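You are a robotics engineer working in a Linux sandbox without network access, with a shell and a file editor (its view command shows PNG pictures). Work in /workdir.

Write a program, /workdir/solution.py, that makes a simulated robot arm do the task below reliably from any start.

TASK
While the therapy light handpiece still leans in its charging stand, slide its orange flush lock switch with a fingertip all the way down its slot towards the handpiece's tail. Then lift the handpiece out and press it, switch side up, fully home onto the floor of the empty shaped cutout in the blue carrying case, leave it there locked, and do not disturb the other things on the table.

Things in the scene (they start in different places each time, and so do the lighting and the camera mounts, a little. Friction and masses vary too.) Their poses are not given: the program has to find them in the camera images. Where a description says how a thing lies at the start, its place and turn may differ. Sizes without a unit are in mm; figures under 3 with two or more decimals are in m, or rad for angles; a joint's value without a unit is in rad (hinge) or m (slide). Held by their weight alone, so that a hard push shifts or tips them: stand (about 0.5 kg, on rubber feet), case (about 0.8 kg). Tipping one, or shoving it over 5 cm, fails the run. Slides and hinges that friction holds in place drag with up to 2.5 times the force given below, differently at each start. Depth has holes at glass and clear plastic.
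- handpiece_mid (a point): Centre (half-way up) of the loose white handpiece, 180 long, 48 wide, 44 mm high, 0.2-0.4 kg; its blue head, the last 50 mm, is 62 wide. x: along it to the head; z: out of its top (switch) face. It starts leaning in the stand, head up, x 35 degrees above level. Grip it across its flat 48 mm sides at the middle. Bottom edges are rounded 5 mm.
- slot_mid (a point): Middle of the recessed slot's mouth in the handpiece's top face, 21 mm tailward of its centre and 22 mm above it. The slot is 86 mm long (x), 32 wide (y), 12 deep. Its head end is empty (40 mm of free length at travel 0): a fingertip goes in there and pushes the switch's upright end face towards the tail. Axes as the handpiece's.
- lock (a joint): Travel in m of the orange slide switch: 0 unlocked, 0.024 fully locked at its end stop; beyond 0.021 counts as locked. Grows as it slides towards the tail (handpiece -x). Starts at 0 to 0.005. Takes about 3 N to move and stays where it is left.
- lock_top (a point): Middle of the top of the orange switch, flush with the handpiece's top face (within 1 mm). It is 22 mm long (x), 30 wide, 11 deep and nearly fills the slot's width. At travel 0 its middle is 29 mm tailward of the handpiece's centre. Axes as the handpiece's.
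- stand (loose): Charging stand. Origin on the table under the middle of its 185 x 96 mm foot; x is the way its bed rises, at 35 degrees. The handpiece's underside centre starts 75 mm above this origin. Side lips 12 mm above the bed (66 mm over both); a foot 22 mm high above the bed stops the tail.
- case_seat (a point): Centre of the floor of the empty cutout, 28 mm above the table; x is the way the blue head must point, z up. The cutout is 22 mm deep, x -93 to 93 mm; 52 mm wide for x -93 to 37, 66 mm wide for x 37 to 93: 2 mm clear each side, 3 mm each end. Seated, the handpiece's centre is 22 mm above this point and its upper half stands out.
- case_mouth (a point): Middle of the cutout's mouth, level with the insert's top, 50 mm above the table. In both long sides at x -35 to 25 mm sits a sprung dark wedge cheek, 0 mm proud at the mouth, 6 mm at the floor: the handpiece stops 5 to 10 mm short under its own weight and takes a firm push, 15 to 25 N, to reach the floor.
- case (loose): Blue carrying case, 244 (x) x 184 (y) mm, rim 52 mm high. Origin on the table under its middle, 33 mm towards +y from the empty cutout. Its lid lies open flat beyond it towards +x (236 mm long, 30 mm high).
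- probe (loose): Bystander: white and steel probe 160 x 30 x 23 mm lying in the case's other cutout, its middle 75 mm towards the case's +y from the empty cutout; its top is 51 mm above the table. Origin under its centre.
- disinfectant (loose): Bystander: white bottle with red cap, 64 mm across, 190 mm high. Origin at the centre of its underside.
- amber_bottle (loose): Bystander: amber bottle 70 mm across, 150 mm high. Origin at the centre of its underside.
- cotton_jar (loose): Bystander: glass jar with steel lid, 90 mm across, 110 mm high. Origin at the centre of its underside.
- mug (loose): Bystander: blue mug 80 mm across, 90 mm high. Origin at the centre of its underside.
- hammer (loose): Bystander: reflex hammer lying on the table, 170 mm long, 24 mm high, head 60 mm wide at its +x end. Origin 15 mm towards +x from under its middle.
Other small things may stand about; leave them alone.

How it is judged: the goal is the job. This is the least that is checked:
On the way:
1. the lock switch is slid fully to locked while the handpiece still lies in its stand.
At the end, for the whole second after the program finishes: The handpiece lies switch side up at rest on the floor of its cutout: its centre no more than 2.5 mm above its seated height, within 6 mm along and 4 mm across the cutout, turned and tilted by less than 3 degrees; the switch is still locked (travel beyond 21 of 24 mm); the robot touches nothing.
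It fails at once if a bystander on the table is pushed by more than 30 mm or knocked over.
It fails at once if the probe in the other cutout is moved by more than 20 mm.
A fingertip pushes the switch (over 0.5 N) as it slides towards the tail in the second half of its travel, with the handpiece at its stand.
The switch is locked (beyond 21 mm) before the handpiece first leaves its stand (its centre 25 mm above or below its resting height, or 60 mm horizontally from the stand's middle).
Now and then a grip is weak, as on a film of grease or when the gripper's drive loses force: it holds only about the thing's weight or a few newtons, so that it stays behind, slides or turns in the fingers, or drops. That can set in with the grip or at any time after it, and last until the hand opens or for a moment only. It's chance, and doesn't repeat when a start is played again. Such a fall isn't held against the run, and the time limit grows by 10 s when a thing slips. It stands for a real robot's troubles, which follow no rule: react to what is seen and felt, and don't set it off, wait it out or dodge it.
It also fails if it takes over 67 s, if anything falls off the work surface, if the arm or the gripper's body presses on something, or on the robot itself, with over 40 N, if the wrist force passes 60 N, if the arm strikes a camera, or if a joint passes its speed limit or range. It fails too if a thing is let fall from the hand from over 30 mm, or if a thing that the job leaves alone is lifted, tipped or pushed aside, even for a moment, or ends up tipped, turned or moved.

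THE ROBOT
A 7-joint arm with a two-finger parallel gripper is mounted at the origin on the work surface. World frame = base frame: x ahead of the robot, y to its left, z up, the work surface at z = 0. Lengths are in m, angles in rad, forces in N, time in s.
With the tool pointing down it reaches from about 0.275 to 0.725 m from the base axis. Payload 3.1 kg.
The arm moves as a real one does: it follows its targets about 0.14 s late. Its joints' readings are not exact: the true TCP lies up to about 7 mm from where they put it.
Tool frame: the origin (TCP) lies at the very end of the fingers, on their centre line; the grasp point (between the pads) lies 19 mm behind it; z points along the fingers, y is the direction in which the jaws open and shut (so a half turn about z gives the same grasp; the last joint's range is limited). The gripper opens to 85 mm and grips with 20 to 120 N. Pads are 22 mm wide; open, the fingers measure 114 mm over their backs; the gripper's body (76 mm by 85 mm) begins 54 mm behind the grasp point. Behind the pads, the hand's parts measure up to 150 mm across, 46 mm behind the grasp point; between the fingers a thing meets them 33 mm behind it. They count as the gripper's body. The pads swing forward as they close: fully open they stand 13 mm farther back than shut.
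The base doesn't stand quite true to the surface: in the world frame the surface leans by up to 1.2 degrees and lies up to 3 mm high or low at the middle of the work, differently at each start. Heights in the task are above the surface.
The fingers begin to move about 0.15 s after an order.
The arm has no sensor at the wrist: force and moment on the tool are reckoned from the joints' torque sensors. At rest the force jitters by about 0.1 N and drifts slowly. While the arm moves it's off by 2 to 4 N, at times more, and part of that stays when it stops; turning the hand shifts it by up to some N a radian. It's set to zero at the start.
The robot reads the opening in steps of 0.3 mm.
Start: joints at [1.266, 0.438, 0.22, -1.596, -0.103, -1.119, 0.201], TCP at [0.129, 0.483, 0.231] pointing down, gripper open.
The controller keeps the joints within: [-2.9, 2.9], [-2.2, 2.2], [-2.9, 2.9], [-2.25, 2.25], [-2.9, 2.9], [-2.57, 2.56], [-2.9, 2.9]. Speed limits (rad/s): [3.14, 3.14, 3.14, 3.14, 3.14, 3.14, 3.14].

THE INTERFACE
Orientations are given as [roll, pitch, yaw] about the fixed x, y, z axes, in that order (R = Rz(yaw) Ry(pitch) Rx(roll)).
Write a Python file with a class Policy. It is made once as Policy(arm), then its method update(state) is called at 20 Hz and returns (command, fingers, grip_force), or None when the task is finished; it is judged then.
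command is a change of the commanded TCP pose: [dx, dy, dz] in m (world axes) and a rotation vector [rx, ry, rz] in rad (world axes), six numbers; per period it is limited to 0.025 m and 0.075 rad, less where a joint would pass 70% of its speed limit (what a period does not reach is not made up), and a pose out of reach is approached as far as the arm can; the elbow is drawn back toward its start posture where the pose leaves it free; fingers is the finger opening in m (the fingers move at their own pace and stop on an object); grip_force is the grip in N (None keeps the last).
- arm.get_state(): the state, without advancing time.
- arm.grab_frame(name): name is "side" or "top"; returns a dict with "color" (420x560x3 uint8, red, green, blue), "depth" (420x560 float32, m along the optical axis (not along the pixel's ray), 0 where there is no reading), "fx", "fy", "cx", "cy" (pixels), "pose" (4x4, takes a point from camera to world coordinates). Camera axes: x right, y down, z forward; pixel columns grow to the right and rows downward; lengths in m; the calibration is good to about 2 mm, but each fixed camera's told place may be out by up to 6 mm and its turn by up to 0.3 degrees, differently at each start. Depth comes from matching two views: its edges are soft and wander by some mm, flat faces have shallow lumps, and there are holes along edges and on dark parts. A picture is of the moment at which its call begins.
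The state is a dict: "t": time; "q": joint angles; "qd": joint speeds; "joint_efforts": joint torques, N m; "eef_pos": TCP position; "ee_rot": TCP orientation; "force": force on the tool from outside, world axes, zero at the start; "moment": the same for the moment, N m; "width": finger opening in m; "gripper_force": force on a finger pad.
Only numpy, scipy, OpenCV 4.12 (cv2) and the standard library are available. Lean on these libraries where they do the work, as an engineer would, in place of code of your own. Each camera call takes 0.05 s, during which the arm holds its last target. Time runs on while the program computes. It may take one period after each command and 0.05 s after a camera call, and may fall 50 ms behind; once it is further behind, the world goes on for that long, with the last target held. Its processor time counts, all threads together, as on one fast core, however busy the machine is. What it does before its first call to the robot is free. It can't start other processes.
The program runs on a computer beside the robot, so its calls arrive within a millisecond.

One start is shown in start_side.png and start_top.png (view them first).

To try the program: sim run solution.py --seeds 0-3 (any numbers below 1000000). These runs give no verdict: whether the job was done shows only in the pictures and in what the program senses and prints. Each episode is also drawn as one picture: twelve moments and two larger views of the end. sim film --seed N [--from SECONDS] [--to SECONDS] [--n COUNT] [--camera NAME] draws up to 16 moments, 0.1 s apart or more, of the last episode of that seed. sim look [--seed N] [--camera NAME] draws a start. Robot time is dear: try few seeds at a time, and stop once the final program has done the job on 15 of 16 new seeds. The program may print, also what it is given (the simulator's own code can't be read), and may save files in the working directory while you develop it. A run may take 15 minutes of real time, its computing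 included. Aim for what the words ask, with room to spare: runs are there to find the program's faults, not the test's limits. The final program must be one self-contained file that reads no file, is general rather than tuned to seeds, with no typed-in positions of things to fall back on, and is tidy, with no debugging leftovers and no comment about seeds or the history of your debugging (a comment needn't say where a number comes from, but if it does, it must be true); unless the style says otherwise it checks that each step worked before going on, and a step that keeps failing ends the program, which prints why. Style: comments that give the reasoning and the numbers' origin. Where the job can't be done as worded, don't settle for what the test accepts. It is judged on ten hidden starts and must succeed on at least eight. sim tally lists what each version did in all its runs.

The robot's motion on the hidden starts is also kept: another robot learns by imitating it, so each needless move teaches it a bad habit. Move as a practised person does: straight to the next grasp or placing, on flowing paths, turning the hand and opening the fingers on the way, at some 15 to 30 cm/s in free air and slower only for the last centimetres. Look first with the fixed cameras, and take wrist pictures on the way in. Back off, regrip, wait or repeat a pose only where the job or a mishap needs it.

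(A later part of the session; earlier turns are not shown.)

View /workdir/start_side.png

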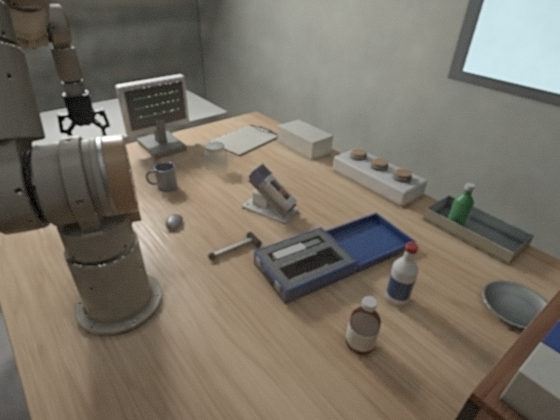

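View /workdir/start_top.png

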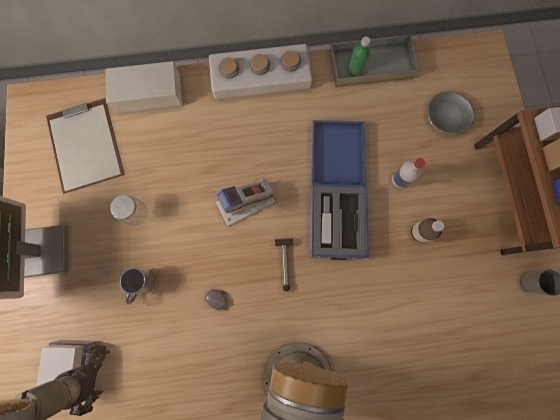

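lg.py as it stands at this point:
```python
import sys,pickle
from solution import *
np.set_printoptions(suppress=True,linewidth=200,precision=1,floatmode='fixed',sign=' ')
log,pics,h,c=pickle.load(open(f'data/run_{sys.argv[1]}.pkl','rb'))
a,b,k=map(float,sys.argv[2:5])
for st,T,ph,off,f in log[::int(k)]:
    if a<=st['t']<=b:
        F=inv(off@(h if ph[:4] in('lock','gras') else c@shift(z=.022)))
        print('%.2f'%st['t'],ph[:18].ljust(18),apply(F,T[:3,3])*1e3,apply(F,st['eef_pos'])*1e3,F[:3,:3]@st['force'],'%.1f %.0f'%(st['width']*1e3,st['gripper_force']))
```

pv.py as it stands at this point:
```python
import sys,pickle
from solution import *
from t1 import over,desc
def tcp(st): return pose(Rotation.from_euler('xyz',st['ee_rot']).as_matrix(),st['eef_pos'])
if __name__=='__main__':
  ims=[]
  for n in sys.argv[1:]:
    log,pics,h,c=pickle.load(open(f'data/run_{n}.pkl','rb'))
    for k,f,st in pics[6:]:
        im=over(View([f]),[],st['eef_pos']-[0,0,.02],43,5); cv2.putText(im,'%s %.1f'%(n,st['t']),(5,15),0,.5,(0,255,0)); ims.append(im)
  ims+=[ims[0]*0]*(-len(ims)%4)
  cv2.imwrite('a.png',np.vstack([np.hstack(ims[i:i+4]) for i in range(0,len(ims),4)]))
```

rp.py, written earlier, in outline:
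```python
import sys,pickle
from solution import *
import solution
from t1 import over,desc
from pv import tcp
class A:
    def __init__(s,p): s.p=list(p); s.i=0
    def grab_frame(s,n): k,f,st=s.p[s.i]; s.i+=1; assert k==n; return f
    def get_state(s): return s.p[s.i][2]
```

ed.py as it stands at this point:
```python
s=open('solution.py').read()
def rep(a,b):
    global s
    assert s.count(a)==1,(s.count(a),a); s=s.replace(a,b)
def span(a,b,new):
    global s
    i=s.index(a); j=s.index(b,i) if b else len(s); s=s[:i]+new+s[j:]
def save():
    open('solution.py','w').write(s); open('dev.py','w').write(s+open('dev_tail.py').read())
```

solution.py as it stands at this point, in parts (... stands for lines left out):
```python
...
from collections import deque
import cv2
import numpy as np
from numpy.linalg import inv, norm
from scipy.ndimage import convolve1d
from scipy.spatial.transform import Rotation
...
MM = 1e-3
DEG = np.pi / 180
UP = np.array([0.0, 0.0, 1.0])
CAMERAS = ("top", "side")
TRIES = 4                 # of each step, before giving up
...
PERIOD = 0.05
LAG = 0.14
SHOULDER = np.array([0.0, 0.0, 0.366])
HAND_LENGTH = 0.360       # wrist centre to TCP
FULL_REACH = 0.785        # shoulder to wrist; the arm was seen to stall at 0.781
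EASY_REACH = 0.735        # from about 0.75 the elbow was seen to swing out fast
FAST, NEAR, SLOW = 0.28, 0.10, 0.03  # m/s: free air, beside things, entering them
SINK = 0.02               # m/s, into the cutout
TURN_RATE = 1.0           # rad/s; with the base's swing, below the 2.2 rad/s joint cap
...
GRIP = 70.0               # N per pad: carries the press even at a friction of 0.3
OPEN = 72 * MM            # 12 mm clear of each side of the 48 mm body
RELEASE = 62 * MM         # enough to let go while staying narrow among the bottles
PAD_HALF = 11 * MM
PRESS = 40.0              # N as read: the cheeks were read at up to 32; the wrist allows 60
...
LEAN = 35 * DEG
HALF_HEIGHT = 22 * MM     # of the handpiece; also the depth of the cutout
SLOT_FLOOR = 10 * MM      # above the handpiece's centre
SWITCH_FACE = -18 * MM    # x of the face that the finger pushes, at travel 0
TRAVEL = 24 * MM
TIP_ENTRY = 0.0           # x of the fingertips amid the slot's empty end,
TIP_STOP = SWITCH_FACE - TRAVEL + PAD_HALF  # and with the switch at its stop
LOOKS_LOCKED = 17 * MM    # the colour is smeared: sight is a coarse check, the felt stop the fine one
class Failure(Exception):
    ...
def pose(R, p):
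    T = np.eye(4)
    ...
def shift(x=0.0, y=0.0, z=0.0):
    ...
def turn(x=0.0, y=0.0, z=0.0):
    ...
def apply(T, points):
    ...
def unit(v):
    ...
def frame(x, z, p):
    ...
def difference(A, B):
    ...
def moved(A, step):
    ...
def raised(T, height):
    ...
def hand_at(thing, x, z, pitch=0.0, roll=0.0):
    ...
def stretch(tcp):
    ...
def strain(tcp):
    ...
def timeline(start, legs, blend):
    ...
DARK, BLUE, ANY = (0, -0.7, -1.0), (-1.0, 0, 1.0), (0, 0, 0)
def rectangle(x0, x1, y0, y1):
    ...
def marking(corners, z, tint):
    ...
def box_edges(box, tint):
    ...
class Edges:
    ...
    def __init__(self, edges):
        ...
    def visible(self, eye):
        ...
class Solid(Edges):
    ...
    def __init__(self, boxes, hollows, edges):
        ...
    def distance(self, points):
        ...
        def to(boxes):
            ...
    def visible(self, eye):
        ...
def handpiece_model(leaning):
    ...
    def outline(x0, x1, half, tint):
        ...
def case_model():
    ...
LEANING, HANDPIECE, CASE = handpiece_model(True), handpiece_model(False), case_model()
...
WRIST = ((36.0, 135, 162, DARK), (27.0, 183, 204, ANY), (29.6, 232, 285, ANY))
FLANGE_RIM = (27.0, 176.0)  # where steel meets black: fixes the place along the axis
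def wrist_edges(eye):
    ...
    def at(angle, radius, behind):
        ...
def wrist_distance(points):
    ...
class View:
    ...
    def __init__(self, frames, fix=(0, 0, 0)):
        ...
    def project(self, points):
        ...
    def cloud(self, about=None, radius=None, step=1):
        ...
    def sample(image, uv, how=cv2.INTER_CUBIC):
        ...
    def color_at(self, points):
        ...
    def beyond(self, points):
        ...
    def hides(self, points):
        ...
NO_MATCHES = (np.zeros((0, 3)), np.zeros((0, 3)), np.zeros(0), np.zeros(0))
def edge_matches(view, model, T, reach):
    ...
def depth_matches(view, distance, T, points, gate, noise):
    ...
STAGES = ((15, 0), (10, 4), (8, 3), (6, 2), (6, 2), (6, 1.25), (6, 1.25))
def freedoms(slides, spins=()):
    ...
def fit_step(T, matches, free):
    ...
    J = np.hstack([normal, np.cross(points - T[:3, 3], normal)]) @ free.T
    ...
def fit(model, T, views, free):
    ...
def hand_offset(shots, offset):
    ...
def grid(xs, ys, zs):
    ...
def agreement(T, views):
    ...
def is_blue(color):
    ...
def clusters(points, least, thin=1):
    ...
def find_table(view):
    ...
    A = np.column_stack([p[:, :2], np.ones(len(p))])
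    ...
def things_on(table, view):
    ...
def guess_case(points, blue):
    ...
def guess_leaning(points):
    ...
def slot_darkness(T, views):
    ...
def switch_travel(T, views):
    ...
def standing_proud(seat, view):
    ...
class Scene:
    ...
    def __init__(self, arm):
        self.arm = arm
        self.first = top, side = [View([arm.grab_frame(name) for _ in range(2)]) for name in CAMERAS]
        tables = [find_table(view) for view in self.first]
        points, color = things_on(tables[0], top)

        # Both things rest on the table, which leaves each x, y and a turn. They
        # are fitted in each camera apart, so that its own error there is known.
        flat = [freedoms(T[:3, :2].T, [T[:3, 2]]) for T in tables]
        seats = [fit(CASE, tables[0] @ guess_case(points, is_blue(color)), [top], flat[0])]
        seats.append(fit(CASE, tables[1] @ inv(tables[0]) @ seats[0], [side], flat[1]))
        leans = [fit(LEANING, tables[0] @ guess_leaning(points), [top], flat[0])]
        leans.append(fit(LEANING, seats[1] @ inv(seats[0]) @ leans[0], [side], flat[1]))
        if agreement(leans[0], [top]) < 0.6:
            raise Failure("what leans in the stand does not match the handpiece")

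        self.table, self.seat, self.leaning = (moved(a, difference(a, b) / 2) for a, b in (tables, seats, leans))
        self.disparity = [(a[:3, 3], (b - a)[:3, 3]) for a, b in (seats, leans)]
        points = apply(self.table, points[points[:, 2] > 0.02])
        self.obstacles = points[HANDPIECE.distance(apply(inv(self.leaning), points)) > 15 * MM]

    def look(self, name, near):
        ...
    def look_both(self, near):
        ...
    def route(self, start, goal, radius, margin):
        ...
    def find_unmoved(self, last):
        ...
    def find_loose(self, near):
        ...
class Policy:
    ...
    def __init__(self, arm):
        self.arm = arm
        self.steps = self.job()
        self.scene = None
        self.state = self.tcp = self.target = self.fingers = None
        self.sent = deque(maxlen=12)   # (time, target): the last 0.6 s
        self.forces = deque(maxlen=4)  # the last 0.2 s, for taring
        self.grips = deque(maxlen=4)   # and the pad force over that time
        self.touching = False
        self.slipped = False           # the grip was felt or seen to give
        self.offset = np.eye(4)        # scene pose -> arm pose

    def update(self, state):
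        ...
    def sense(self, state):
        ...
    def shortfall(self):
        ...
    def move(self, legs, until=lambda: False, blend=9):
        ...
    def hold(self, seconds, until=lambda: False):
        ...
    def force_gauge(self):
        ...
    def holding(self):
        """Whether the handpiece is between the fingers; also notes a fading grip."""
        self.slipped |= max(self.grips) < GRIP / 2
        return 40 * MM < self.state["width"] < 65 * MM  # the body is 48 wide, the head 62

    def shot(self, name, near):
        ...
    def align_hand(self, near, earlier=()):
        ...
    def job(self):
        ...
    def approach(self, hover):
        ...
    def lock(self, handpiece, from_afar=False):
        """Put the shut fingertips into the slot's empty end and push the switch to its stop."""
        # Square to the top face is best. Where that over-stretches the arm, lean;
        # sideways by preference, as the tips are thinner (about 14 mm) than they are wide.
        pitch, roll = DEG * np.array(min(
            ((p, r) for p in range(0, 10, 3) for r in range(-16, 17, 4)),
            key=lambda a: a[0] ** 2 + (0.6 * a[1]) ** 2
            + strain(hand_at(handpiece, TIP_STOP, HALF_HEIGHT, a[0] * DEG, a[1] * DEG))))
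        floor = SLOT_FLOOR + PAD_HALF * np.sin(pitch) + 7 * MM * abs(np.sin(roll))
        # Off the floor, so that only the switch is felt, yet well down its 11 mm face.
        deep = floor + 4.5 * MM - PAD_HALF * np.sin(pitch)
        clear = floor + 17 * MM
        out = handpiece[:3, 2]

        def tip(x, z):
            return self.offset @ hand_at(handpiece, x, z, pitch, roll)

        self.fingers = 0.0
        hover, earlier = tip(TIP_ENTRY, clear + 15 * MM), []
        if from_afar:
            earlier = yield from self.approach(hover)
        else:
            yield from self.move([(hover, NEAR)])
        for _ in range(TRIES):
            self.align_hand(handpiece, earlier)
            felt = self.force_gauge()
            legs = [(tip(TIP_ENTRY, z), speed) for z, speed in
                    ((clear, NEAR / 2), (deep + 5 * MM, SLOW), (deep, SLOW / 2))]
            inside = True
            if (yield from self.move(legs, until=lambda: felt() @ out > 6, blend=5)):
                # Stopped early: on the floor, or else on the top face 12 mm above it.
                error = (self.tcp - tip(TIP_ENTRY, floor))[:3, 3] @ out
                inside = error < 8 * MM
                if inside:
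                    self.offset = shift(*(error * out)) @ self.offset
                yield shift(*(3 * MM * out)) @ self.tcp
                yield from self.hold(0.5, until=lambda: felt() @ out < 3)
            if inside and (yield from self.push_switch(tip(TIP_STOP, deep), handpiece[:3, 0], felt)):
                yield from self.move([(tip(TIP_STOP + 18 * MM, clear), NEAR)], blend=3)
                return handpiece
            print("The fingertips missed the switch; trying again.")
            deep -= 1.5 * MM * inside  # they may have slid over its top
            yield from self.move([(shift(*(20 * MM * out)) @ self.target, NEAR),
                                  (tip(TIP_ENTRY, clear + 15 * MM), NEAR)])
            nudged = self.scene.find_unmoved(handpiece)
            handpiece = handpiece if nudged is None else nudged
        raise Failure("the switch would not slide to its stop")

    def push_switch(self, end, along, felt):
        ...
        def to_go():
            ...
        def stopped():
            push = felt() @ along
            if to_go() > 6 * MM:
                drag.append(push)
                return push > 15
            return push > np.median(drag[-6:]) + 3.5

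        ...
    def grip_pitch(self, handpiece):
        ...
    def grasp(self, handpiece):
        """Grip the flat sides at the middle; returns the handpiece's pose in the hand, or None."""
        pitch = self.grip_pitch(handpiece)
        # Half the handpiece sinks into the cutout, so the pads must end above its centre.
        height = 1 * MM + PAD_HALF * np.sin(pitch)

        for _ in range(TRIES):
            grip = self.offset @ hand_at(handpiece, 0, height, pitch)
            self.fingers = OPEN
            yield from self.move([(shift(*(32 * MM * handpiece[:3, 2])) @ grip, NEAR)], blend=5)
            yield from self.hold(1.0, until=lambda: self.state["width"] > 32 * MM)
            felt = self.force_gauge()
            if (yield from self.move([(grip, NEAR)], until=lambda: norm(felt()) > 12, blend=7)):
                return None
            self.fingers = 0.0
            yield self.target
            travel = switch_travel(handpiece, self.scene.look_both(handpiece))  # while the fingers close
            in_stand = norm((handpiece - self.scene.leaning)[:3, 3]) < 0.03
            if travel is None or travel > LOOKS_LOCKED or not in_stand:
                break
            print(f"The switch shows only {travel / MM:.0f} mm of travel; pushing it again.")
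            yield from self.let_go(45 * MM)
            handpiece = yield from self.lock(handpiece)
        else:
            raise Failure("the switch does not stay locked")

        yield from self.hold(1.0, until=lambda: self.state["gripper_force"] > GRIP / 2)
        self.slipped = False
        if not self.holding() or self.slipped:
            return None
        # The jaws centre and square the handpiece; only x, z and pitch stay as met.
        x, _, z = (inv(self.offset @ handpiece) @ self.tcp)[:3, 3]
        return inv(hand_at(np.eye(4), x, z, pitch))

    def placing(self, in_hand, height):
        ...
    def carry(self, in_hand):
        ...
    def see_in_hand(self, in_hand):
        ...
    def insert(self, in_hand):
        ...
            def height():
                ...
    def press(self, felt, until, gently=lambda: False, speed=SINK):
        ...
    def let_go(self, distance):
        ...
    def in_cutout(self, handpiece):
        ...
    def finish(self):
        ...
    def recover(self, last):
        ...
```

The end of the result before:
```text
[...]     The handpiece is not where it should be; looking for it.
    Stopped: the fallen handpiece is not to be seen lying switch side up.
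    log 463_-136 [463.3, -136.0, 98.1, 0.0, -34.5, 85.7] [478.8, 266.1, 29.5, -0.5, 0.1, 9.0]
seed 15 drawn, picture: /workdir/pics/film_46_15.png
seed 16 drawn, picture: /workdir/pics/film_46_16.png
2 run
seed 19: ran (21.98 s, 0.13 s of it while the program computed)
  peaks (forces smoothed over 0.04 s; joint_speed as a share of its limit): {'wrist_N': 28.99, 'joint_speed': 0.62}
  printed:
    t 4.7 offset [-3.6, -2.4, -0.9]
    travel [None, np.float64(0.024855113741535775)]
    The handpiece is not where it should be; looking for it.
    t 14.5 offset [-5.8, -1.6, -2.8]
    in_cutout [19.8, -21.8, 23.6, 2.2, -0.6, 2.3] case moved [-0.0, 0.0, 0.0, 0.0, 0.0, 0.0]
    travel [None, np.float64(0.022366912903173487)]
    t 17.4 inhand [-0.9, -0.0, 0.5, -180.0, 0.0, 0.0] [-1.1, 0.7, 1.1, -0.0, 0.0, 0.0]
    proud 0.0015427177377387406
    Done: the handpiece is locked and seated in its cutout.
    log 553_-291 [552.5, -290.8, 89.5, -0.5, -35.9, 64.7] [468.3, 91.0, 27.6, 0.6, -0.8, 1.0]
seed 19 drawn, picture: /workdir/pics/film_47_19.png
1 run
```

```bash
cd /workdir; python3 lg.py 551_93 3.4 5.6 1; python3 lg.py 553_-291 18.6 20.6 2; python3 lg.py 620_-119 12.2 17.6 4; python3 pv.py 463_-136
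```

View /workdir/pics/film_46_16.png

```text
3.40 lock/approach      [ 0.0 -0.0 42.0] [-1.7 -1.2 47.9] [ 0.4  0.9  0.8] 0.0 0
3.45 lock/move          [ 2.9 -0.8 42.7] [ 1.5 -2.0 47.1] [ 0.8  1.4  1.8] 0.0 0
3.60 lock/move          [ 2.8 -0.7 41.9] [ 4.3 -1.4 44.5] [ 0.9  2.9  2.7] 0.0 0
3.65 lock/move          [ 2.5 -0.7 40.3] [ 4.8 -1.3 44.0] [ 1.6  3.1  2.6] 0.0 0
3.70 lock/move          [ 2.1 -0.5 38.0] [ 5.1 -1.2 43.6] [ 0.8  3.3  2.9] 0.0 0
3.75 lock/move          [ 1.6 -0.4 35.6] [ 5.2 -1.1 42.7] [ 0.9  3.0  2.7] 0.0 0
3.80 lock/move          [ 1.1 -0.3 33.1] [ 5.0 -0.9 41.2] [ 1.5  2.6  2.7] 0.0 0
3.85 lock/move          [ 0.7 -0.2 30.7] [ 4.7 -0.7 39.2] [ 1.5  2.6  2.2] 0.0 0
3.90 lock/move          [ 0.3 -0.1 28.5] [ 4.1 -0.3 36.7] [ 1.3  1.5  1.7] 0.0 0
3.95 lock/move          [ 0.1 -0.0 26.5] [  3.4   0.0  34.2] [ 1.9  1.9  2.2] 0.0 0
4.00 lock/move          [ 0.0 -0.0 24.8] [  2.3   0.3  31.8] [ 1.0  2.5  1.7] 0.0 0
4.05 lock/move          [ 0.0 -0.0 23.2] [  1.2   0.4  29.7] [ 0.4  2.8  1.9] 0.0 0
4.10 lock/move          [ 0.0 -0.0 21.8] [  0.4   0.4  27.7] [ 0.8  2.6  1.1] 0.0 0
4.15 lock/move          [ 0.0 -0.0 20.4] [-0.1  0.4 26.0] [ 0.7  2.0  1.3] 0.0 0
4.20 lock/move          [ 0.0 -0.0 19.3] [-0.5  0.2 24.6] [-0.1  2.2  1.2] 0.0 0
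4.25 lock/move          [ 0.0 -0.0 18.4] [-0.9  0.0 23.3] [ 0.1  2.9  0.8] 0.0 0
4.30 lock/move          [ 0.0 -0.0 17.6] [-1.1 -0.1 22.1] [ 0.1  3.1  2.1] 0.0 0
4.35 lock/move          [ 0.0 -0.0 16.9] [-1.2 -0.2 21.0] [ 0.1  3.4  1.8] 0.0 0
4.40 lock/move          [ 0.0 -0.0 16.1] [-1.3 -0.2 20.1] [ 0.3  2.9  2.2] 0.0 0
4.45 lock/move          [ 0.0 -0.0 15.4] [-1.3 -0.3 19.2] [ 0.0  3.0  2.4] 0.0 0
4.50 lock/move          [ 0.0 -0.0 14.9] [-1.3 -0.3 18.4] [ 0.1  3.2  2.1] 0.0 0
4.55 lock/move          [ 0.0 -0.0 14.6] [-1.2 -0.3 17.7] [-0.1  3.4  2.2] 0.0 0
4.60 lock/move          [ 0.0 -0.0 14.5] [-0.7 -0.1 16.7] [-0.3  3.1  2.1] 0.0 0
4.65 lock/move          [ 0.0 -0.0 14.5] [-0.4  0.0 15.9] [-1.2  3.0  6.8] -0.0 3
4.70 lock/push_switch/m [-0.2 -0.0 14.5] [-0.5 -0.1 15.8] [-0.8  4.0  9.1] -0.0 3
4.75 lock/push_switch/m [-0.8 -0.0 14.5] [-0.4 -0.1 15.7] [-0.9  3.8 12.1] -0.0 5
4.80 lock/push_switch/m [-2.2 -0.0 14.5] [-0.4 -0.2 15.6] [-1.1  4.1 14.0] -0.0 6
4.85 lock/push_switch/m [-4.0 -0.0 14.5] [-0.2 -0.2 15.3] [-0.2  2.9 14.6] -0.0 7
4.90 lock/push_switch/m [-6.0 -0.0 14.5] [ 0.1 -0.2 15.0] [  0.1   2.8  15.0] -0.0 7
4.95 lock/push_switch/m [-8.0 -0.0 14.5] [ 0.3 -0.2 14.7] [  1.4   2.6  18.7] -0.0 9
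5.00 lock/push_switch/m [-10.0  -0.0  14.5] [ 0.2 -0.3 14.5] [  5.6   3.0  23.0] -0.0 11
5.05 lock/push_switch/m [-12.0  -0.0  14.5] [-0.2 -0.3 14.3] [ 10.9   3.0  27.1] -0.0 13
5.10 lock/push_switch   [ 1.6 -0.4 14.2] [-0.4 -0.4 14.2] [ 17.1   3.8  31.3] -0.0 14
5.15 lock/move          [ 1.6 -0.4 14.3] [-0.7 -0.5 14.1] [ 23.1   3.9  35.1] -0.0 16
5.20 lock/move          [ 1.6 -0.4 14.7] [-1.0 -0.5 14.0] [ 21.3   3.3  36.6] -0.0 17
5.25 lock/move          [ 1.6 -0.4 15.8] [-0.6 -0.6 13.9] [ 11.0   4.1  41.1] -0.0 20
5.30 lock/move          [ 1.6 -0.4 17.8] [-0.3 -0.6 13.9] [  8.8   4.0  37.5] -0.0 18
5.35 lock/move          [ 1.5 -0.4 20.8] [-0.2 -0.5 14.0] [  5.4   2.7  34.1] -0.0 16
5.40 lock/move          [ 1.5 -0.4 24.7] [-0.0 -0.4 14.2] [  1.9   1.9  28.4] -0.0 13
5.45 lock/move          [ 1.3 -0.3 29.0] [ 0.3 -0.2 14.5] [  0.2   0.8  16.6] -0.0 7
5.50 lock/move          [ 1.0 -0.3 33.2] [  1.0   0.1  15.1] [-1.5 -0.9  3.7] 0.0 1
5.55 lock/move          [ 0.7 -0.2 36.7] [  2.1   1.9  16.9] [ 1.1  2.0  0.9] 0.0 0
5.60 lock/move          [ 0.4 -0.1 39.2] [  2.7   2.9  20.6] [ 1.9  2.0  0.6] 0.0 0
18.63 insert/press       [ 2.0 -0.7 14.7] [ 1.9 -1.4 18.1] [ 0.3 -1.9 -5.4] 46.5 72
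18.73 insert/press       [ 2.0 -0.7 12.7] [ 1.9 -1.4 16.1] [ 1.2 -1.8 -5.0] 46.5 72
18.83 insert/press       [ 2.0 -0.8 10.8] [ 2.0 -1.4 14.2] [ 0.6 -2.5 -4.2] 46.5 72
18.93 insert/press       [ 2.0 -0.8  9.2] [ 2.2 -1.4 12.5] [-0.5 -1.4  1.4] 46.5 73
19.03 insert/press       [ 2.0 -0.9  7.8] [ 2.3 -1.4 10.7] [-0.1 -1.9  3.6] 46.5 73
19.13 insert/press       [ 2.0 -0.9  6.6] [ 2.4 -1.4  9.2] [-0.1 -1.6  5.4] 46.5 73
19.23 insert/press       [ 2.0 -0.9  5.4] [ 2.5 -1.4  7.9] [-0.5 -1.3  6.5] 46.5 73
19.33 insert/press       [ 2.0 -0.9  4.4] [ 2.6 -1.4  6.7] [-0.9 -0.4  8.5] 46.5 73
19.43 insert/press       [ 2.0 -0.9  3.4] [ 2.7 -1.4  5.7] [-1.0 -0.3 10.0] 46.5 73
19.53 insert/press       [ 2.0 -0.9  2.6] [ 2.8 -1.4  4.7] [-1.4 -0.3 11.1] 46.5 73
19.63 insert/press       [ 2.0 -0.9  1.9] [ 2.8 -1.5  3.9] [-3.0  0.3 15.6] 46.5 74
19.73 insert/press       [ 1.7 -1.0  1.4] [ 2.6 -1.5  3.3] [-4.2  0.6 20.4] 46.5 74
19.83 insert/let_go      [ 2.6 -1.5  4.0] [ 2.6 -1.5  3.0] [-6.2  1.1 26.3] 46.5 75
19.93 insert/let_go/move [ 2.6 -1.5  5.1] [ 2.6 -1.5  2.9] [-6.0  1.1 27.0] 46.5 75
20.03 insert/let_go/move [ 2.6 -1.5 11.2] [ 2.1 -1.2  1.9] [ 0.1  2.0 -1.5] 52.4 0
20.13 insert/let_go/move [ 2.6 -1.5 24.7] [ 2.0 -1.5  2.9] [ 1.9  2.5 -2.3] 61.9 0
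20.23 insert/let_go/move [ 2.6 -1.5 42.3] [-1.6 -3.4 10.0] [ 1.7  2.2 -2.2] 61.9 0
20.33 insert/let_go/move [ 2.5 -1.4 56.2] [-0.7 -2.8 25.6] [ 0.8  1.2 -2.6] 61.9 0
20.43 insert/let_go/move [ 2.5 -1.4 62.7] [ 1.4 -1.3 42.8] [ 2.5  2.0 -1.8] 61.9 0
20.53 insert/let_go/move [ 2.5 -1.4 64.0] [ 2.7 -1.0 55.6] [ 2.6  1.3 -3.1] 61.9 0
12.37 insert/move        [-12.1  -0.2  53.4] [-12.5  -0.5  54.5] [-1.7 -0.3 -3.3] 46.2 72
12.57 insert/move        [-9.6 -0.8 47.9] [-14.1  -1.0  51.6] [-3.5  0.6 -2.8] 46.2 72
12.77 insert/move        [-7.1 -1.4 42.3] [-8.8 -1.8 46.1] [-3.1  2.4 -1.5] 46.2 72
12.97 insert/move        [-4.7 -2.0 36.9] [-5.6 -2.6 40.1] [-2.4  2.8 -2.6] 46.2 72
13.17 insert/move        [-4.4 -2.1 32.7] [-2.2 -3.0 32.8] [-2.5  2.6 -2.2] 46.2 72
13.37 insert/press       [-4.4 -2.1 28.7] [-3.3 -2.7 30.5] [-3.4  2.5 -1.6] 46.2 72
13.57 insert/press       [-4.4 -2.0 24.7] [-3.1 -2.5 29.5] [-3.5  2.1 -1.0] 46.2 72
13.77 insert/press       [-4.4 -2.0 20.7] [-3.4 -2.6 25.3] [-3.2  1.9 -1.4] 46.2 72
13.97 insert/press       [-4.4 -1.9 17.6] [-3.6 -1.8 20.6] [-1.9  4.0  2.0] 46.2 72
14.17 insert/press       [-4.5 -1.2 14.7] [-3.6 -1.7 17.5] [-2.4  5.1  2.7] 46.2 72
14.37 insert/press       [-4.6 -0.7 11.6] [-3.6 -1.6 14.5] [-1.7  4.4  6.5] 46.2 73
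14.57 insert/press       [-4.6 -0.6  9.5] [-3.5 -1.6 12.2] [-2.4  2.7 11.8] 46.2 73
14.77 insert/press       [-4.6 -0.6  7.8] [-3.4 -1.6 10.5] [-2.0  2.7 14.7] 46.2 74
14.97 insert/press       [-4.6 -0.6  6.5] [-3.3 -1.6  9.2] [-2.4  2.3 17.8] 46.2 74
15.17 insert/press       [-4.6 -0.6  5.5] [-3.3 -1.6  8.2] [-2.4  2.3 19.2] 46.2 74
15.37 insert/press       [-4.6 -0.6  4.5] [-3.2 -1.6  7.4] [-2.7  1.7 20.5] 46.2 74
15.57 insert/press       [-4.6 -0.6  3.5] [-3.3 -1.6  6.6] [-3.2  2.5 22.6] 46.2 74
15.77 insert/press       [-4.8 -0.5  2.5] [-3.4 -1.5  6.2] [-4.9  2.7 27.3] 46.2 75
15.97 insert/press       [-5.3 -0.2  1.5] [-3.6 -1.5  5.5] [-6.3  2.3 29.6] 46.2 75
16.17 insert/let_go/move [-2.9 -1.5  7.3] [-3.7 -1.4  5.2] [-6.7  1.1 33.7] 46.2 76
16.37 insert/let_go/move [ 4.0 -1.4 25.6] [-3.0 -2.8  5.5] [-1.8  0.2  0.9] 61.9 0
16.57 insert/let_go/move [15.2 -1.4 55.0] [ 3.8 -2.5 24.1] [-1.2  1.3 -0.2] 61.9 0
16.77 insert/let_go/move [18.0 -1.4 62.4] [15.5 -1.4 51.0] [-0.2  1.8  2.4] 61.9 0
17.02 finish/move        [17.6 -1.3 62.0] [17.1 -1.6 58.3] [-1.7  1.3  0.5] 61.9 0
17.22 finish/move        [14.5 -1.2 58.7] [18.9 -1.4 61.9] [-1.5  0.6 -0.9] 41.3 0
17.42 finish/move        [ 9.8 -0.9 53.9] [17.6 -4.4 59.4] [-2.0  1.0 -0.3] 11.1 0
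```

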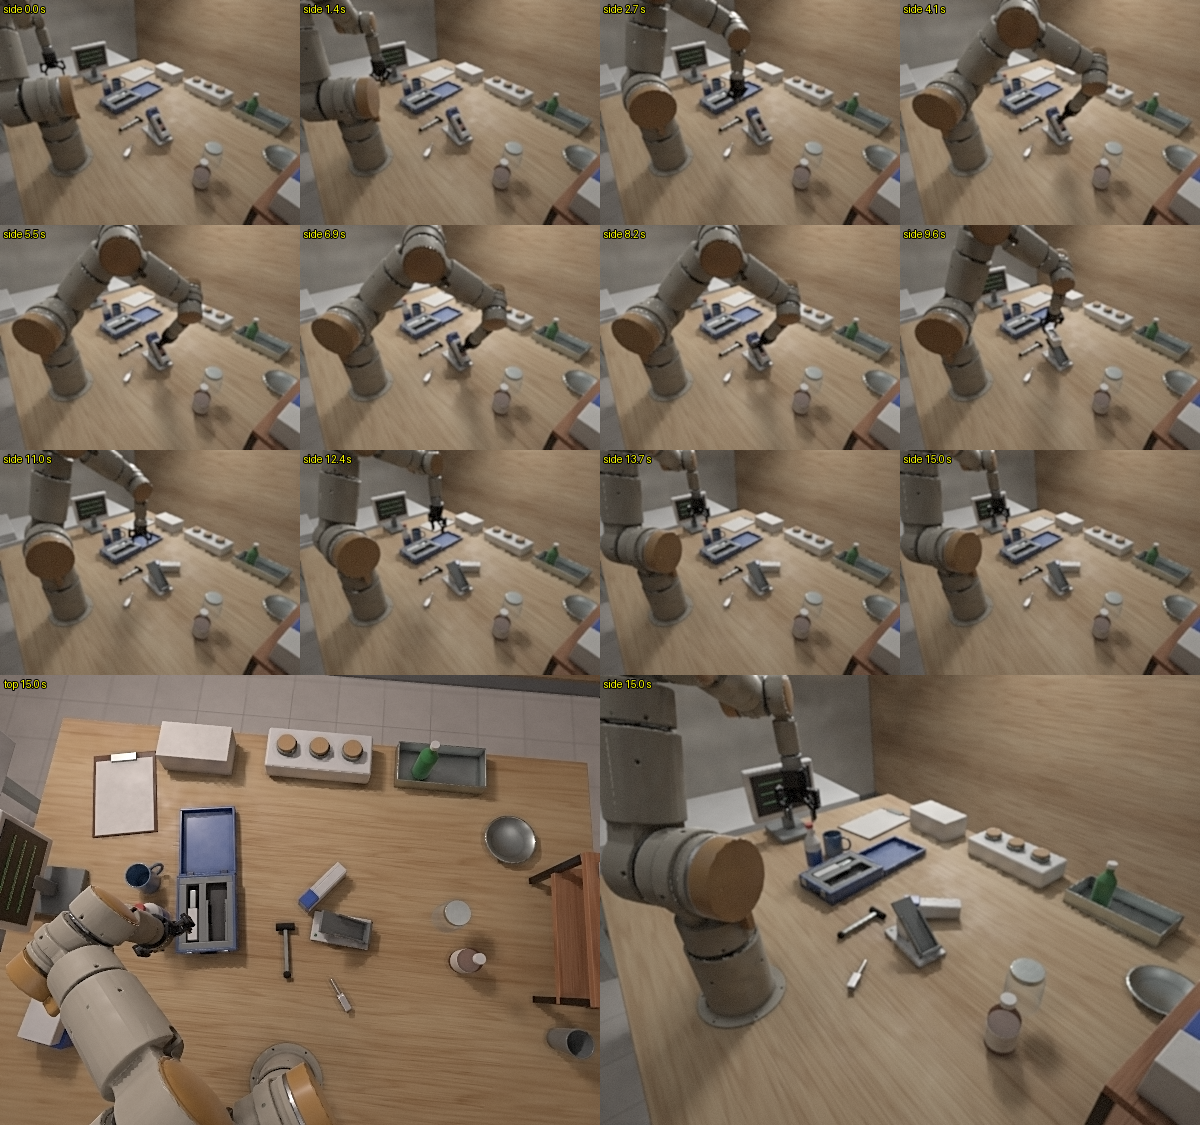

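```bash
cd /workdir; cat > ax.py <<'E'
from rp import *
import glob
R=[]
for f in sorted(glob.glob('old/run_*')):
    log,pics,h,c=pickle.load(open(f,'rb')); a=A(pics); S=Scene(a)
    if '60_15' in f: continue
    n=3 if pics[4][0]=='side' else 2
    shots=[(S.look(pics[i][0],S.leaning),tcp(pics[i][2])) for i in range(4,4+n)]
    e=[l for l in log if l[2]=='insert/press'][-1][0]; k=max(i for i,p in enumerate(pics) if p[2]['t']<e['t']); a.i=k
    o2=hand_offset([(S.look('side',S.seat),tcp(pics[k][2]))],np.eye(4))
    z=(inv(o2@S.seat)@tcp(e))[2,3]-.022
    g=[l for l in log if l[2].startswith('carry')][0][0]
    xs=[l[0]['eef_pos'] for l in log if l[2][:4]=='lock'][-14:]
    out=[]
    for u in (shots,shots[:-1] if n==3 else shots,shots[-1:],[]):
        o=hand_offset(u,np.eye(4)) if u else np.eye(4); F=inv(o@S.leaning)
        out+=[apply(F,np.array(xs))[:,0].min()*1e3+31,(apply(F,g['eef_pos'])[2]-z)*1e3]
    v,T=shots[-1]; R.append([np.degrees(np.arccos(-unit(v.eye-T[:3,3])@T[:3,2])),n,h[1,3]*1e3]+out)
R=np.array(sorted(R)); print(R.round(1)); print(R.mean(0),R.std(0))
E
python3 ax.py
```

```text
[[  16.5    3.  -256.9   -0.3    4.5    0.     5.    -3.4    7.3   -2.4    3.4]
 [  20.8    2.  -213.4   -0.     0.2   -0.     0.2   -1.1    0.4   -0.3    0. ]
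 [  24.1    3.  -290.8   -1.3    0.1   -0.3    1.2   -3.2    0.3   -4.8    1.4]
 [  25.2    3.   149.4   -3.7    0.5   -3.1    1.3   -6.1    4.    -0.6    3.1]
 [  26.1    2.   144.9   -1.    -4.2   -1.    -4.2   -2.1   -1.9   -2.    -1.8]
 [  27.7    2.   126.8   -1.4   -5.8   -1.4   -5.8   -3.3   -1.7   -6.4    1.2]
 [  27.8    3.   228.9   -5.     1.6   -5.     0.7   -5.5    2.6   -4.    -0.7]
 [  28.2    3.    92.9   -1.5    8.    -0.5    9.3   -4.2   11.5   -4.3    6.6]
 [  30.     3.  -136.1   -0.6    1.7    1.1    4.3   -1.5    4.1    3.3   -2.1]
 [  35.2    2.   131.8   -1.4   -5.9   -1.4   -5.9   -2.7   -3.2   -0.    -4. ]
 [  35.3    2.  -259.3   -1.    -2.9   -1.    -2.9   -1.4   -3.3    0.7   -4.8]
 [  35.7    3.  -254.3    1.1    2.3    1.8    3.1    0.9    1.5    3.5   -1.7]
 [  35.8    2.   158.3   -0.1   -3.2   -0.1   -3.2   -0.9   -2.5    5.5   -3.7]
 [  38.     3.    98.5   -2.8   -3.6   -2.3   -3.4   -3.3   -3.    -3.9   -2.1]
 [  41.2    2.  -118.6    0.2   -0.3    0.2   -0.3   -0.5    0.2   -2.8    0.2]
 [  42.3    2.  -154.     0.3   -2.3    0.3   -2.3   -0.1   -2.     0.    -5. ]
 [  42.6    2.   130.9    0.4   -4.3    0.4   -4.3   -0.    -4.3    0.7   -6.1]
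 [  50.6    2.  -155.7    1.7   -2.5    1.7   -2.5    1.3   -1.8    0.2   -0.8]
 [  51.2    2.   -58.5    0.2   -3.1    0.2   -3.1   -1.    -1.2   -0.6   -3.9]]
[ 33.37   2.42 -33.42  -0.85  -1.02  -0.55  -0.69  -2.     0.36  -0.96  -1.1 ] [  9.27   0.49 174.79   1.58   3.51   1.6    3.91   1.97   3.95   2.98   3.17]
```

```bash
cd /workdir; rm -f data/run_*; python3 - <<'E'
from ed import *
rep("""            legs = [(tip(TIP_ENTRY, z), speed) for z, speed in
                    ((clear, NEAR / 2), (deep + 5 * MM, SLOW), (deep, SLOW / 2))]
            inside = True
            if (yield from self.move(legs, until=lambda: felt() @ out > 6, blend=5)):
""","""            # The arm lags, so the watch for the floor goes on into the start of the slide.
            legs = [(tip(TIP_ENTRY, clear), NEAR / 2), (tip(TIP_ENTRY, deep + 5 * MM), SLOW),
                    (tip(TIP_ENTRY, deep), SLOW / 2), (tip(TIP_ENTRY - 3 * MM, deep), SLOW / 2)]
            inside = True
            if (yield from self.move(legs, until=bottomed, blend=5)):
""")
rep("""        out = handpiece[:3, 2]

        def tip(x, z):
            return self.offset @ hand_at(handpiece, x, z, pitch, roll)
""","""        along, out = handpiece[:3, 0], handpiece[:3, 2]

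        def tip(x, z):
            return self.offset @ hand_at(handpiece, x, z, pitch, roll)

        def bottomed():
            # The pads read zero in free air, so with them loaded a smaller force can be
            # believed. Rubbing on the switch's face is discounted.
            limit = 3 if self.state["gripper_force"] > 1.5 else 6
            return felt() @ out > limit + 1.5 * max(felt() @ along, 0)
""")
rep("tip(TIP_STOP, deep), handpiece[:3, 0], felt","tip(TIP_STOP, deep), along, felt")
rep("                return push > 15\n","                return norm(felt()) > 18\n")
rep("height = 1 * MM + PAD_HALF","height = 2 * MM + PAD_HALF")
rep("if agreement(leans[0], [top]) < 0.6:","if max(agreement(T, [view]) for T, view in zip(leans, self.first)) < 0.6:")
rep("""        if not self.holding() or self.slipped:
            return None
""","""        if not self.holding() or self.slipped:
            return None
        self.slipped = not in_stand  # after a fall its pitch is known only by sight
""")
rep("self.slipped = False           # the grip was felt or seen to give","self.slipped = False          # whether the grip can be trusted to have pressed it home")
rep("# whether the grip can be trusted to have pressed it home","# the grip gave, so its press cannot be trusted")
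import ed; ed.s=ed.s.replace("self.slipped","self.doubtful")
save()
E
sim run dev.py --seeds 15-15 | grep -v drawn; sim run dev.py --seeds 100-107 | grep -v drawn; python3 ev.py
```

```text
seed 15: ran (16.27 s, 0.07 s of it while the program computed)
  peaks (forces smoothed over 0.04 s; joint_speed as a share of its limit): {'wrist_N': 36.19, 'joint_speed': 0.31}
  printed:
    t 3.5 offset [-1.4, -1.3, -2.7]
    travel [None, np.float64(0.0227034435835933)]
    t 11.0 inhand [-0.5, -0.0, 2.3, -180.0, 0.0, 0.0] [1.8, -1.9, 1.8, 0.0, 0.0, -0.0]
    proud 0.00033338139007754383
    Done: the handpiece is locked and seated in its cutout.
    log 551_93 [551.0, 92.9, 92.2, 0.2, -35.9, 75.7] [502.6, -305.0, 20.8, 0.9, -0.0, -4.0]
1 run
seed 100: ran (17.32 s, 0.07 s of it while the program computed)
  peaks (forces smoothed over 0.04 s; joint_speed as a share of its limit): {'wrist_N': 37.66, 'joint_speed': 0.44}
  printed:
    t 4.6 offset [0.9, 5.3, 3.1]
    travel [None, np.float64(0.02474302403466136)]
    t 12.3 inhand [-0.7, -0.0, 0.3, -180.0, 6.0, 0.0] [4.7, 1.4, 1.9, -0.0, 0.0, -0.0]
    proud 0.002218538923364627
    Done: the handpiece is locked and seated in its cutout.
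    log 642_-129 [641.7, -129.1, 86.0, 0.9, -34.9, 95.9] [470.7, 116.1, 22.5, -0.2, 0.7, -2.7]
seed 101: ran (17.1 s)
  peaks (forces smoothed over 0.04 s; joint_speed as a share of its limit): {'wrist_N': 37.18, 'joint_speed': 0.58}
  printed:
    t 4.4 offset [2.0, 4.7, -0.7]
    travel [None, None]
    t 11.8 inhand [-0.1, -0.0, 2.8, -180.0, 0.0, 0.0] [8.1, 1.3, 1.5, -0.0, 0.0, -0.0]
    proud -0.00030029951937054003
    Done: the handpiece is locked and seated in its cutout.
    log 450_-238 [449.8, -238.1, 91.9, -1.4, -34.4, 92.3] [608.0, 78.8, 27.1, -0.5, -1.2, -3.3]
seed 102: ran (19.32 s, 0.07 s of it while the program computed)
  peaks (forces smoothed over 0.04 s; joint_speed as a share of its limit): {'wrist_N': 38.66, 'joint_speed': 0.45}
  printed:
    t 3.2 offset [-6.0, 1.0, 1.4]
    travel [None, np.float64(0.022657438685092963)]
    t 10.8 inhand [-1.0, -0.0, 2.1, -180.0, 0.0, 0.0] [-0.4, -3.4, 1.8, 0.0, 0.0, -0.0]
    proud 0.00289834010129595
    The handpiece may not be home (+3 mm); pressing it down.
    t 14.6 offset [-5.1, 4.7, -1.4]
    proud 0.0013963402430329196
    Done: the handpiece is locked and seated in its cutout.
    log 509_199 [508.8, 199.0, 91.7, -0.3, -35.6, 104.1] [487.0, -307.6, 20.7, 0.7, -0.1, 1.7]
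seed 103: ran (17.98 s, 0.08 s of it while the program computed)
  peaks (forces smoothed over 0.04 s; joint_speed as a share of its limit): {'wrist_N': 41.92, 'joint_speed': 0.48}
  printed:
    t 5.0 offset [3.6, -4.6, -0.4]
    travel [None, None]
    t 13.2 inhand [-0.4, -0.0, 2.0, -180.0, 10.0, 0.0] [7.1, -1.3, 2.4, -0.0, 0.0, -0.0]
    proud 0.0001230651778174191
    Done: the handpiece is locked and seated in its cutout.
    log 517_-307 [517.3, -307.3, 90.8, -0.8, -35.1, 115.2] [465.6, 28.1, 27.3, 0.3, -0.6, 4.2]
seed 104: ran (15.45 s)
  peaks (forces smoothed over 0.04 s; joint_speed as a share of its limit): {'wrist_N': 38.29, 'joint_speed': 0.33}
  printed:
    t 3.3 offset [0.4, -3.0, 5.2]
    travel [None, np.float64(0.02226413890131761)]
    t 10.5 inhand [-0.2, -0.0, 2.5, -180.0, 0.0, 0.0] [1.6, -3.6, 2.0, 0.0, 0.0, 0.0]
    proud 0.00018310670973551574
    Done: the handpiece is locked and seated in its cutout.
    log 564_168 [563.7, 167.6, 88.0, 1.0, -35.3, 78.5] [503.0, -104.4, 21.4, 0.5, 0.8, -2.0]
seed 105: ran (15.61 s, 0.06 s of it while the program computed)
  peaks (forces smoothed over 0.04 s; joint_speed as a share of its limit): {'wrist_N': 37.95, 'joint_speed': 0.35}
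  printed:
    t 3.4 offset [-5.2, 1.4, -1.7]
    travel [None, np.float64(0.022457868036294345)]
    t 10.6 inhand [0.0, -0.0, 2.6, -180.0, 0.0, 0.0] [0.7, -1.8, 0.5, -0.0, 0.0, 0.0]
    proud -0.0008316986369429
    Done: the handpiece is locked and seated in its cutout.
    log 543_135 [542.5, 135.5, 96.4, 0.6, -34.9, 72.5] [584.6, -158.9, 30.8, 0.0, 0.5, 0.7]
seed 106: ran (16.35 s)
  peaks (forces smoothed over 0.04 s; joint_speed as a share of its limit): {'wrist_N': 42.49, 'joint_speed': 0.36}
  printed:
    t 3.4 offset [-3.2, 1.1, 4.1]
    travel [None, np.float64(0.02362767570980204)]
    t 11.2 inhand [0.8, -0.0, 1.5, -180.0, 0.0, 0.0] [1.2, -3.5, 1.7, 0.0, 0.0, 0.0]
    proud 0.0008722338885455393
    Done: the handpiece is locked and seated in its cutout.
    log 626_313 [626.1, 312.8, 92.3, -1.1, -35.4, 102.3] [596.5, -333.6, 20.0, 0.6, -0.8, 2.4]
seed 107: ran (15.92 s, 0.07 s of it while the program computed)
  peaks (forces smoothed over 0.04 s; joint_speed as a share of its limit): {'wrist_N': 37.13, 'joint_speed': 0.43}
  printed:
    t 3.2 offset [-1.7, 1.1, 5.3]
    travel [None, np.float64(0.02369044657074344)]
    t 10.7 inhand [-0.3, -0.0, 2.1, -180.0, 0.0, 0.0] [-0.9, -4.1, 1.7, 0.0, 0.0, -0.0]
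    proud -0.002326848036350533
    Done: the handpiece is locked and seated in its cutout.
    log 526_216 [526.3, 216.3, 87.9, 0.5, -34.5, 104.1] [566.2, -271.9, 27.5, -0.5, 0.4, 12.4]
8 run
450_-238  stop -30.1 casemv [-0.2 -1.2 -0.4] F [-2.  2. 32.] err [2.9 1.7 0.9] [ 2.6  1.8  1.1 -1.5] wristy -0.5 seated [-0.5  0.6 23.3] 0.95 0.98
509_199   stop -30.8 casemv [-1.4 -3.3 -0.5] F [-5.  5. 31.] err [0.1 2.2 6.1] [ 1.1  2.3  8.1 -1.7] wristy 2.9 seated [-1.   2.  24.5] 0.96 1.0
517_-307  stop -33.5 casemv [ 0.1 -0.3 -0. ] F [-5.  0. 30.] err [-0.9 -0.4  2.2] [-0.7 -0.1  2.  -0.1] wristy -1.1 seated [-2.3  0.3 23.8] 0.97 1.0
526_216   stop -32.2 casemv [-0.  -2.4  0.4] F [-1.  4. 32.] err [ 0.6  2.  -0.9] [ 1.8  1.7  1.3 -2.8] wristy 2.3 seated [ 0.4  1.5 20.8] 0.95 1.0
543_135   stop -32.6 casemv [-0.4 -1.6 -0.2] F [-1.  5. 28.] err [1.8 2.1 0.7] [ 2.8  2.1  1.6 -1.6] wristy 1.0 seated [ 1.6  1.8 22.4] 0.93 1.0
551_93    stop -32.4 casemv [-0.3 -1.5 -0.1] F [-0.  4. 28.] err [1.3 1.7 0.9] [ 2.2  1.5  2.5 -2. ] wristy 1.1 seated [-0.2  0.8 23.1] 1.0 1.0
564_168   stop -32.4 casemv [-0.5 -1.4 -0.2] F [-2.  5. 30.] err [1.2 0.5 1.8] [ 1.4  1.1  2.  -1.7] wristy 0.9 seated [-0.6  0.5 24.1] 0.97 1.0
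626_313   stop -30.7 casemv [-0.4 -2.4 -0.5] F [-2.  4. 34.] err [1.2 2.4 0.7] [ 2.3  1.6  3.2 -2.7] wristy 3.3 seated [ 1.4  2.3 22.2] 0.96 0.99
642_-129  stop -30.9 casemv [-0.  -1.  -0.2] F [-3.  1. 33.] err [0.8 0.6 1.8] [ 0.5  0.6  2.8 -2.1] wristy -0.1 seated [ 0.7  0.5 23.5] 0.93 0.97
```

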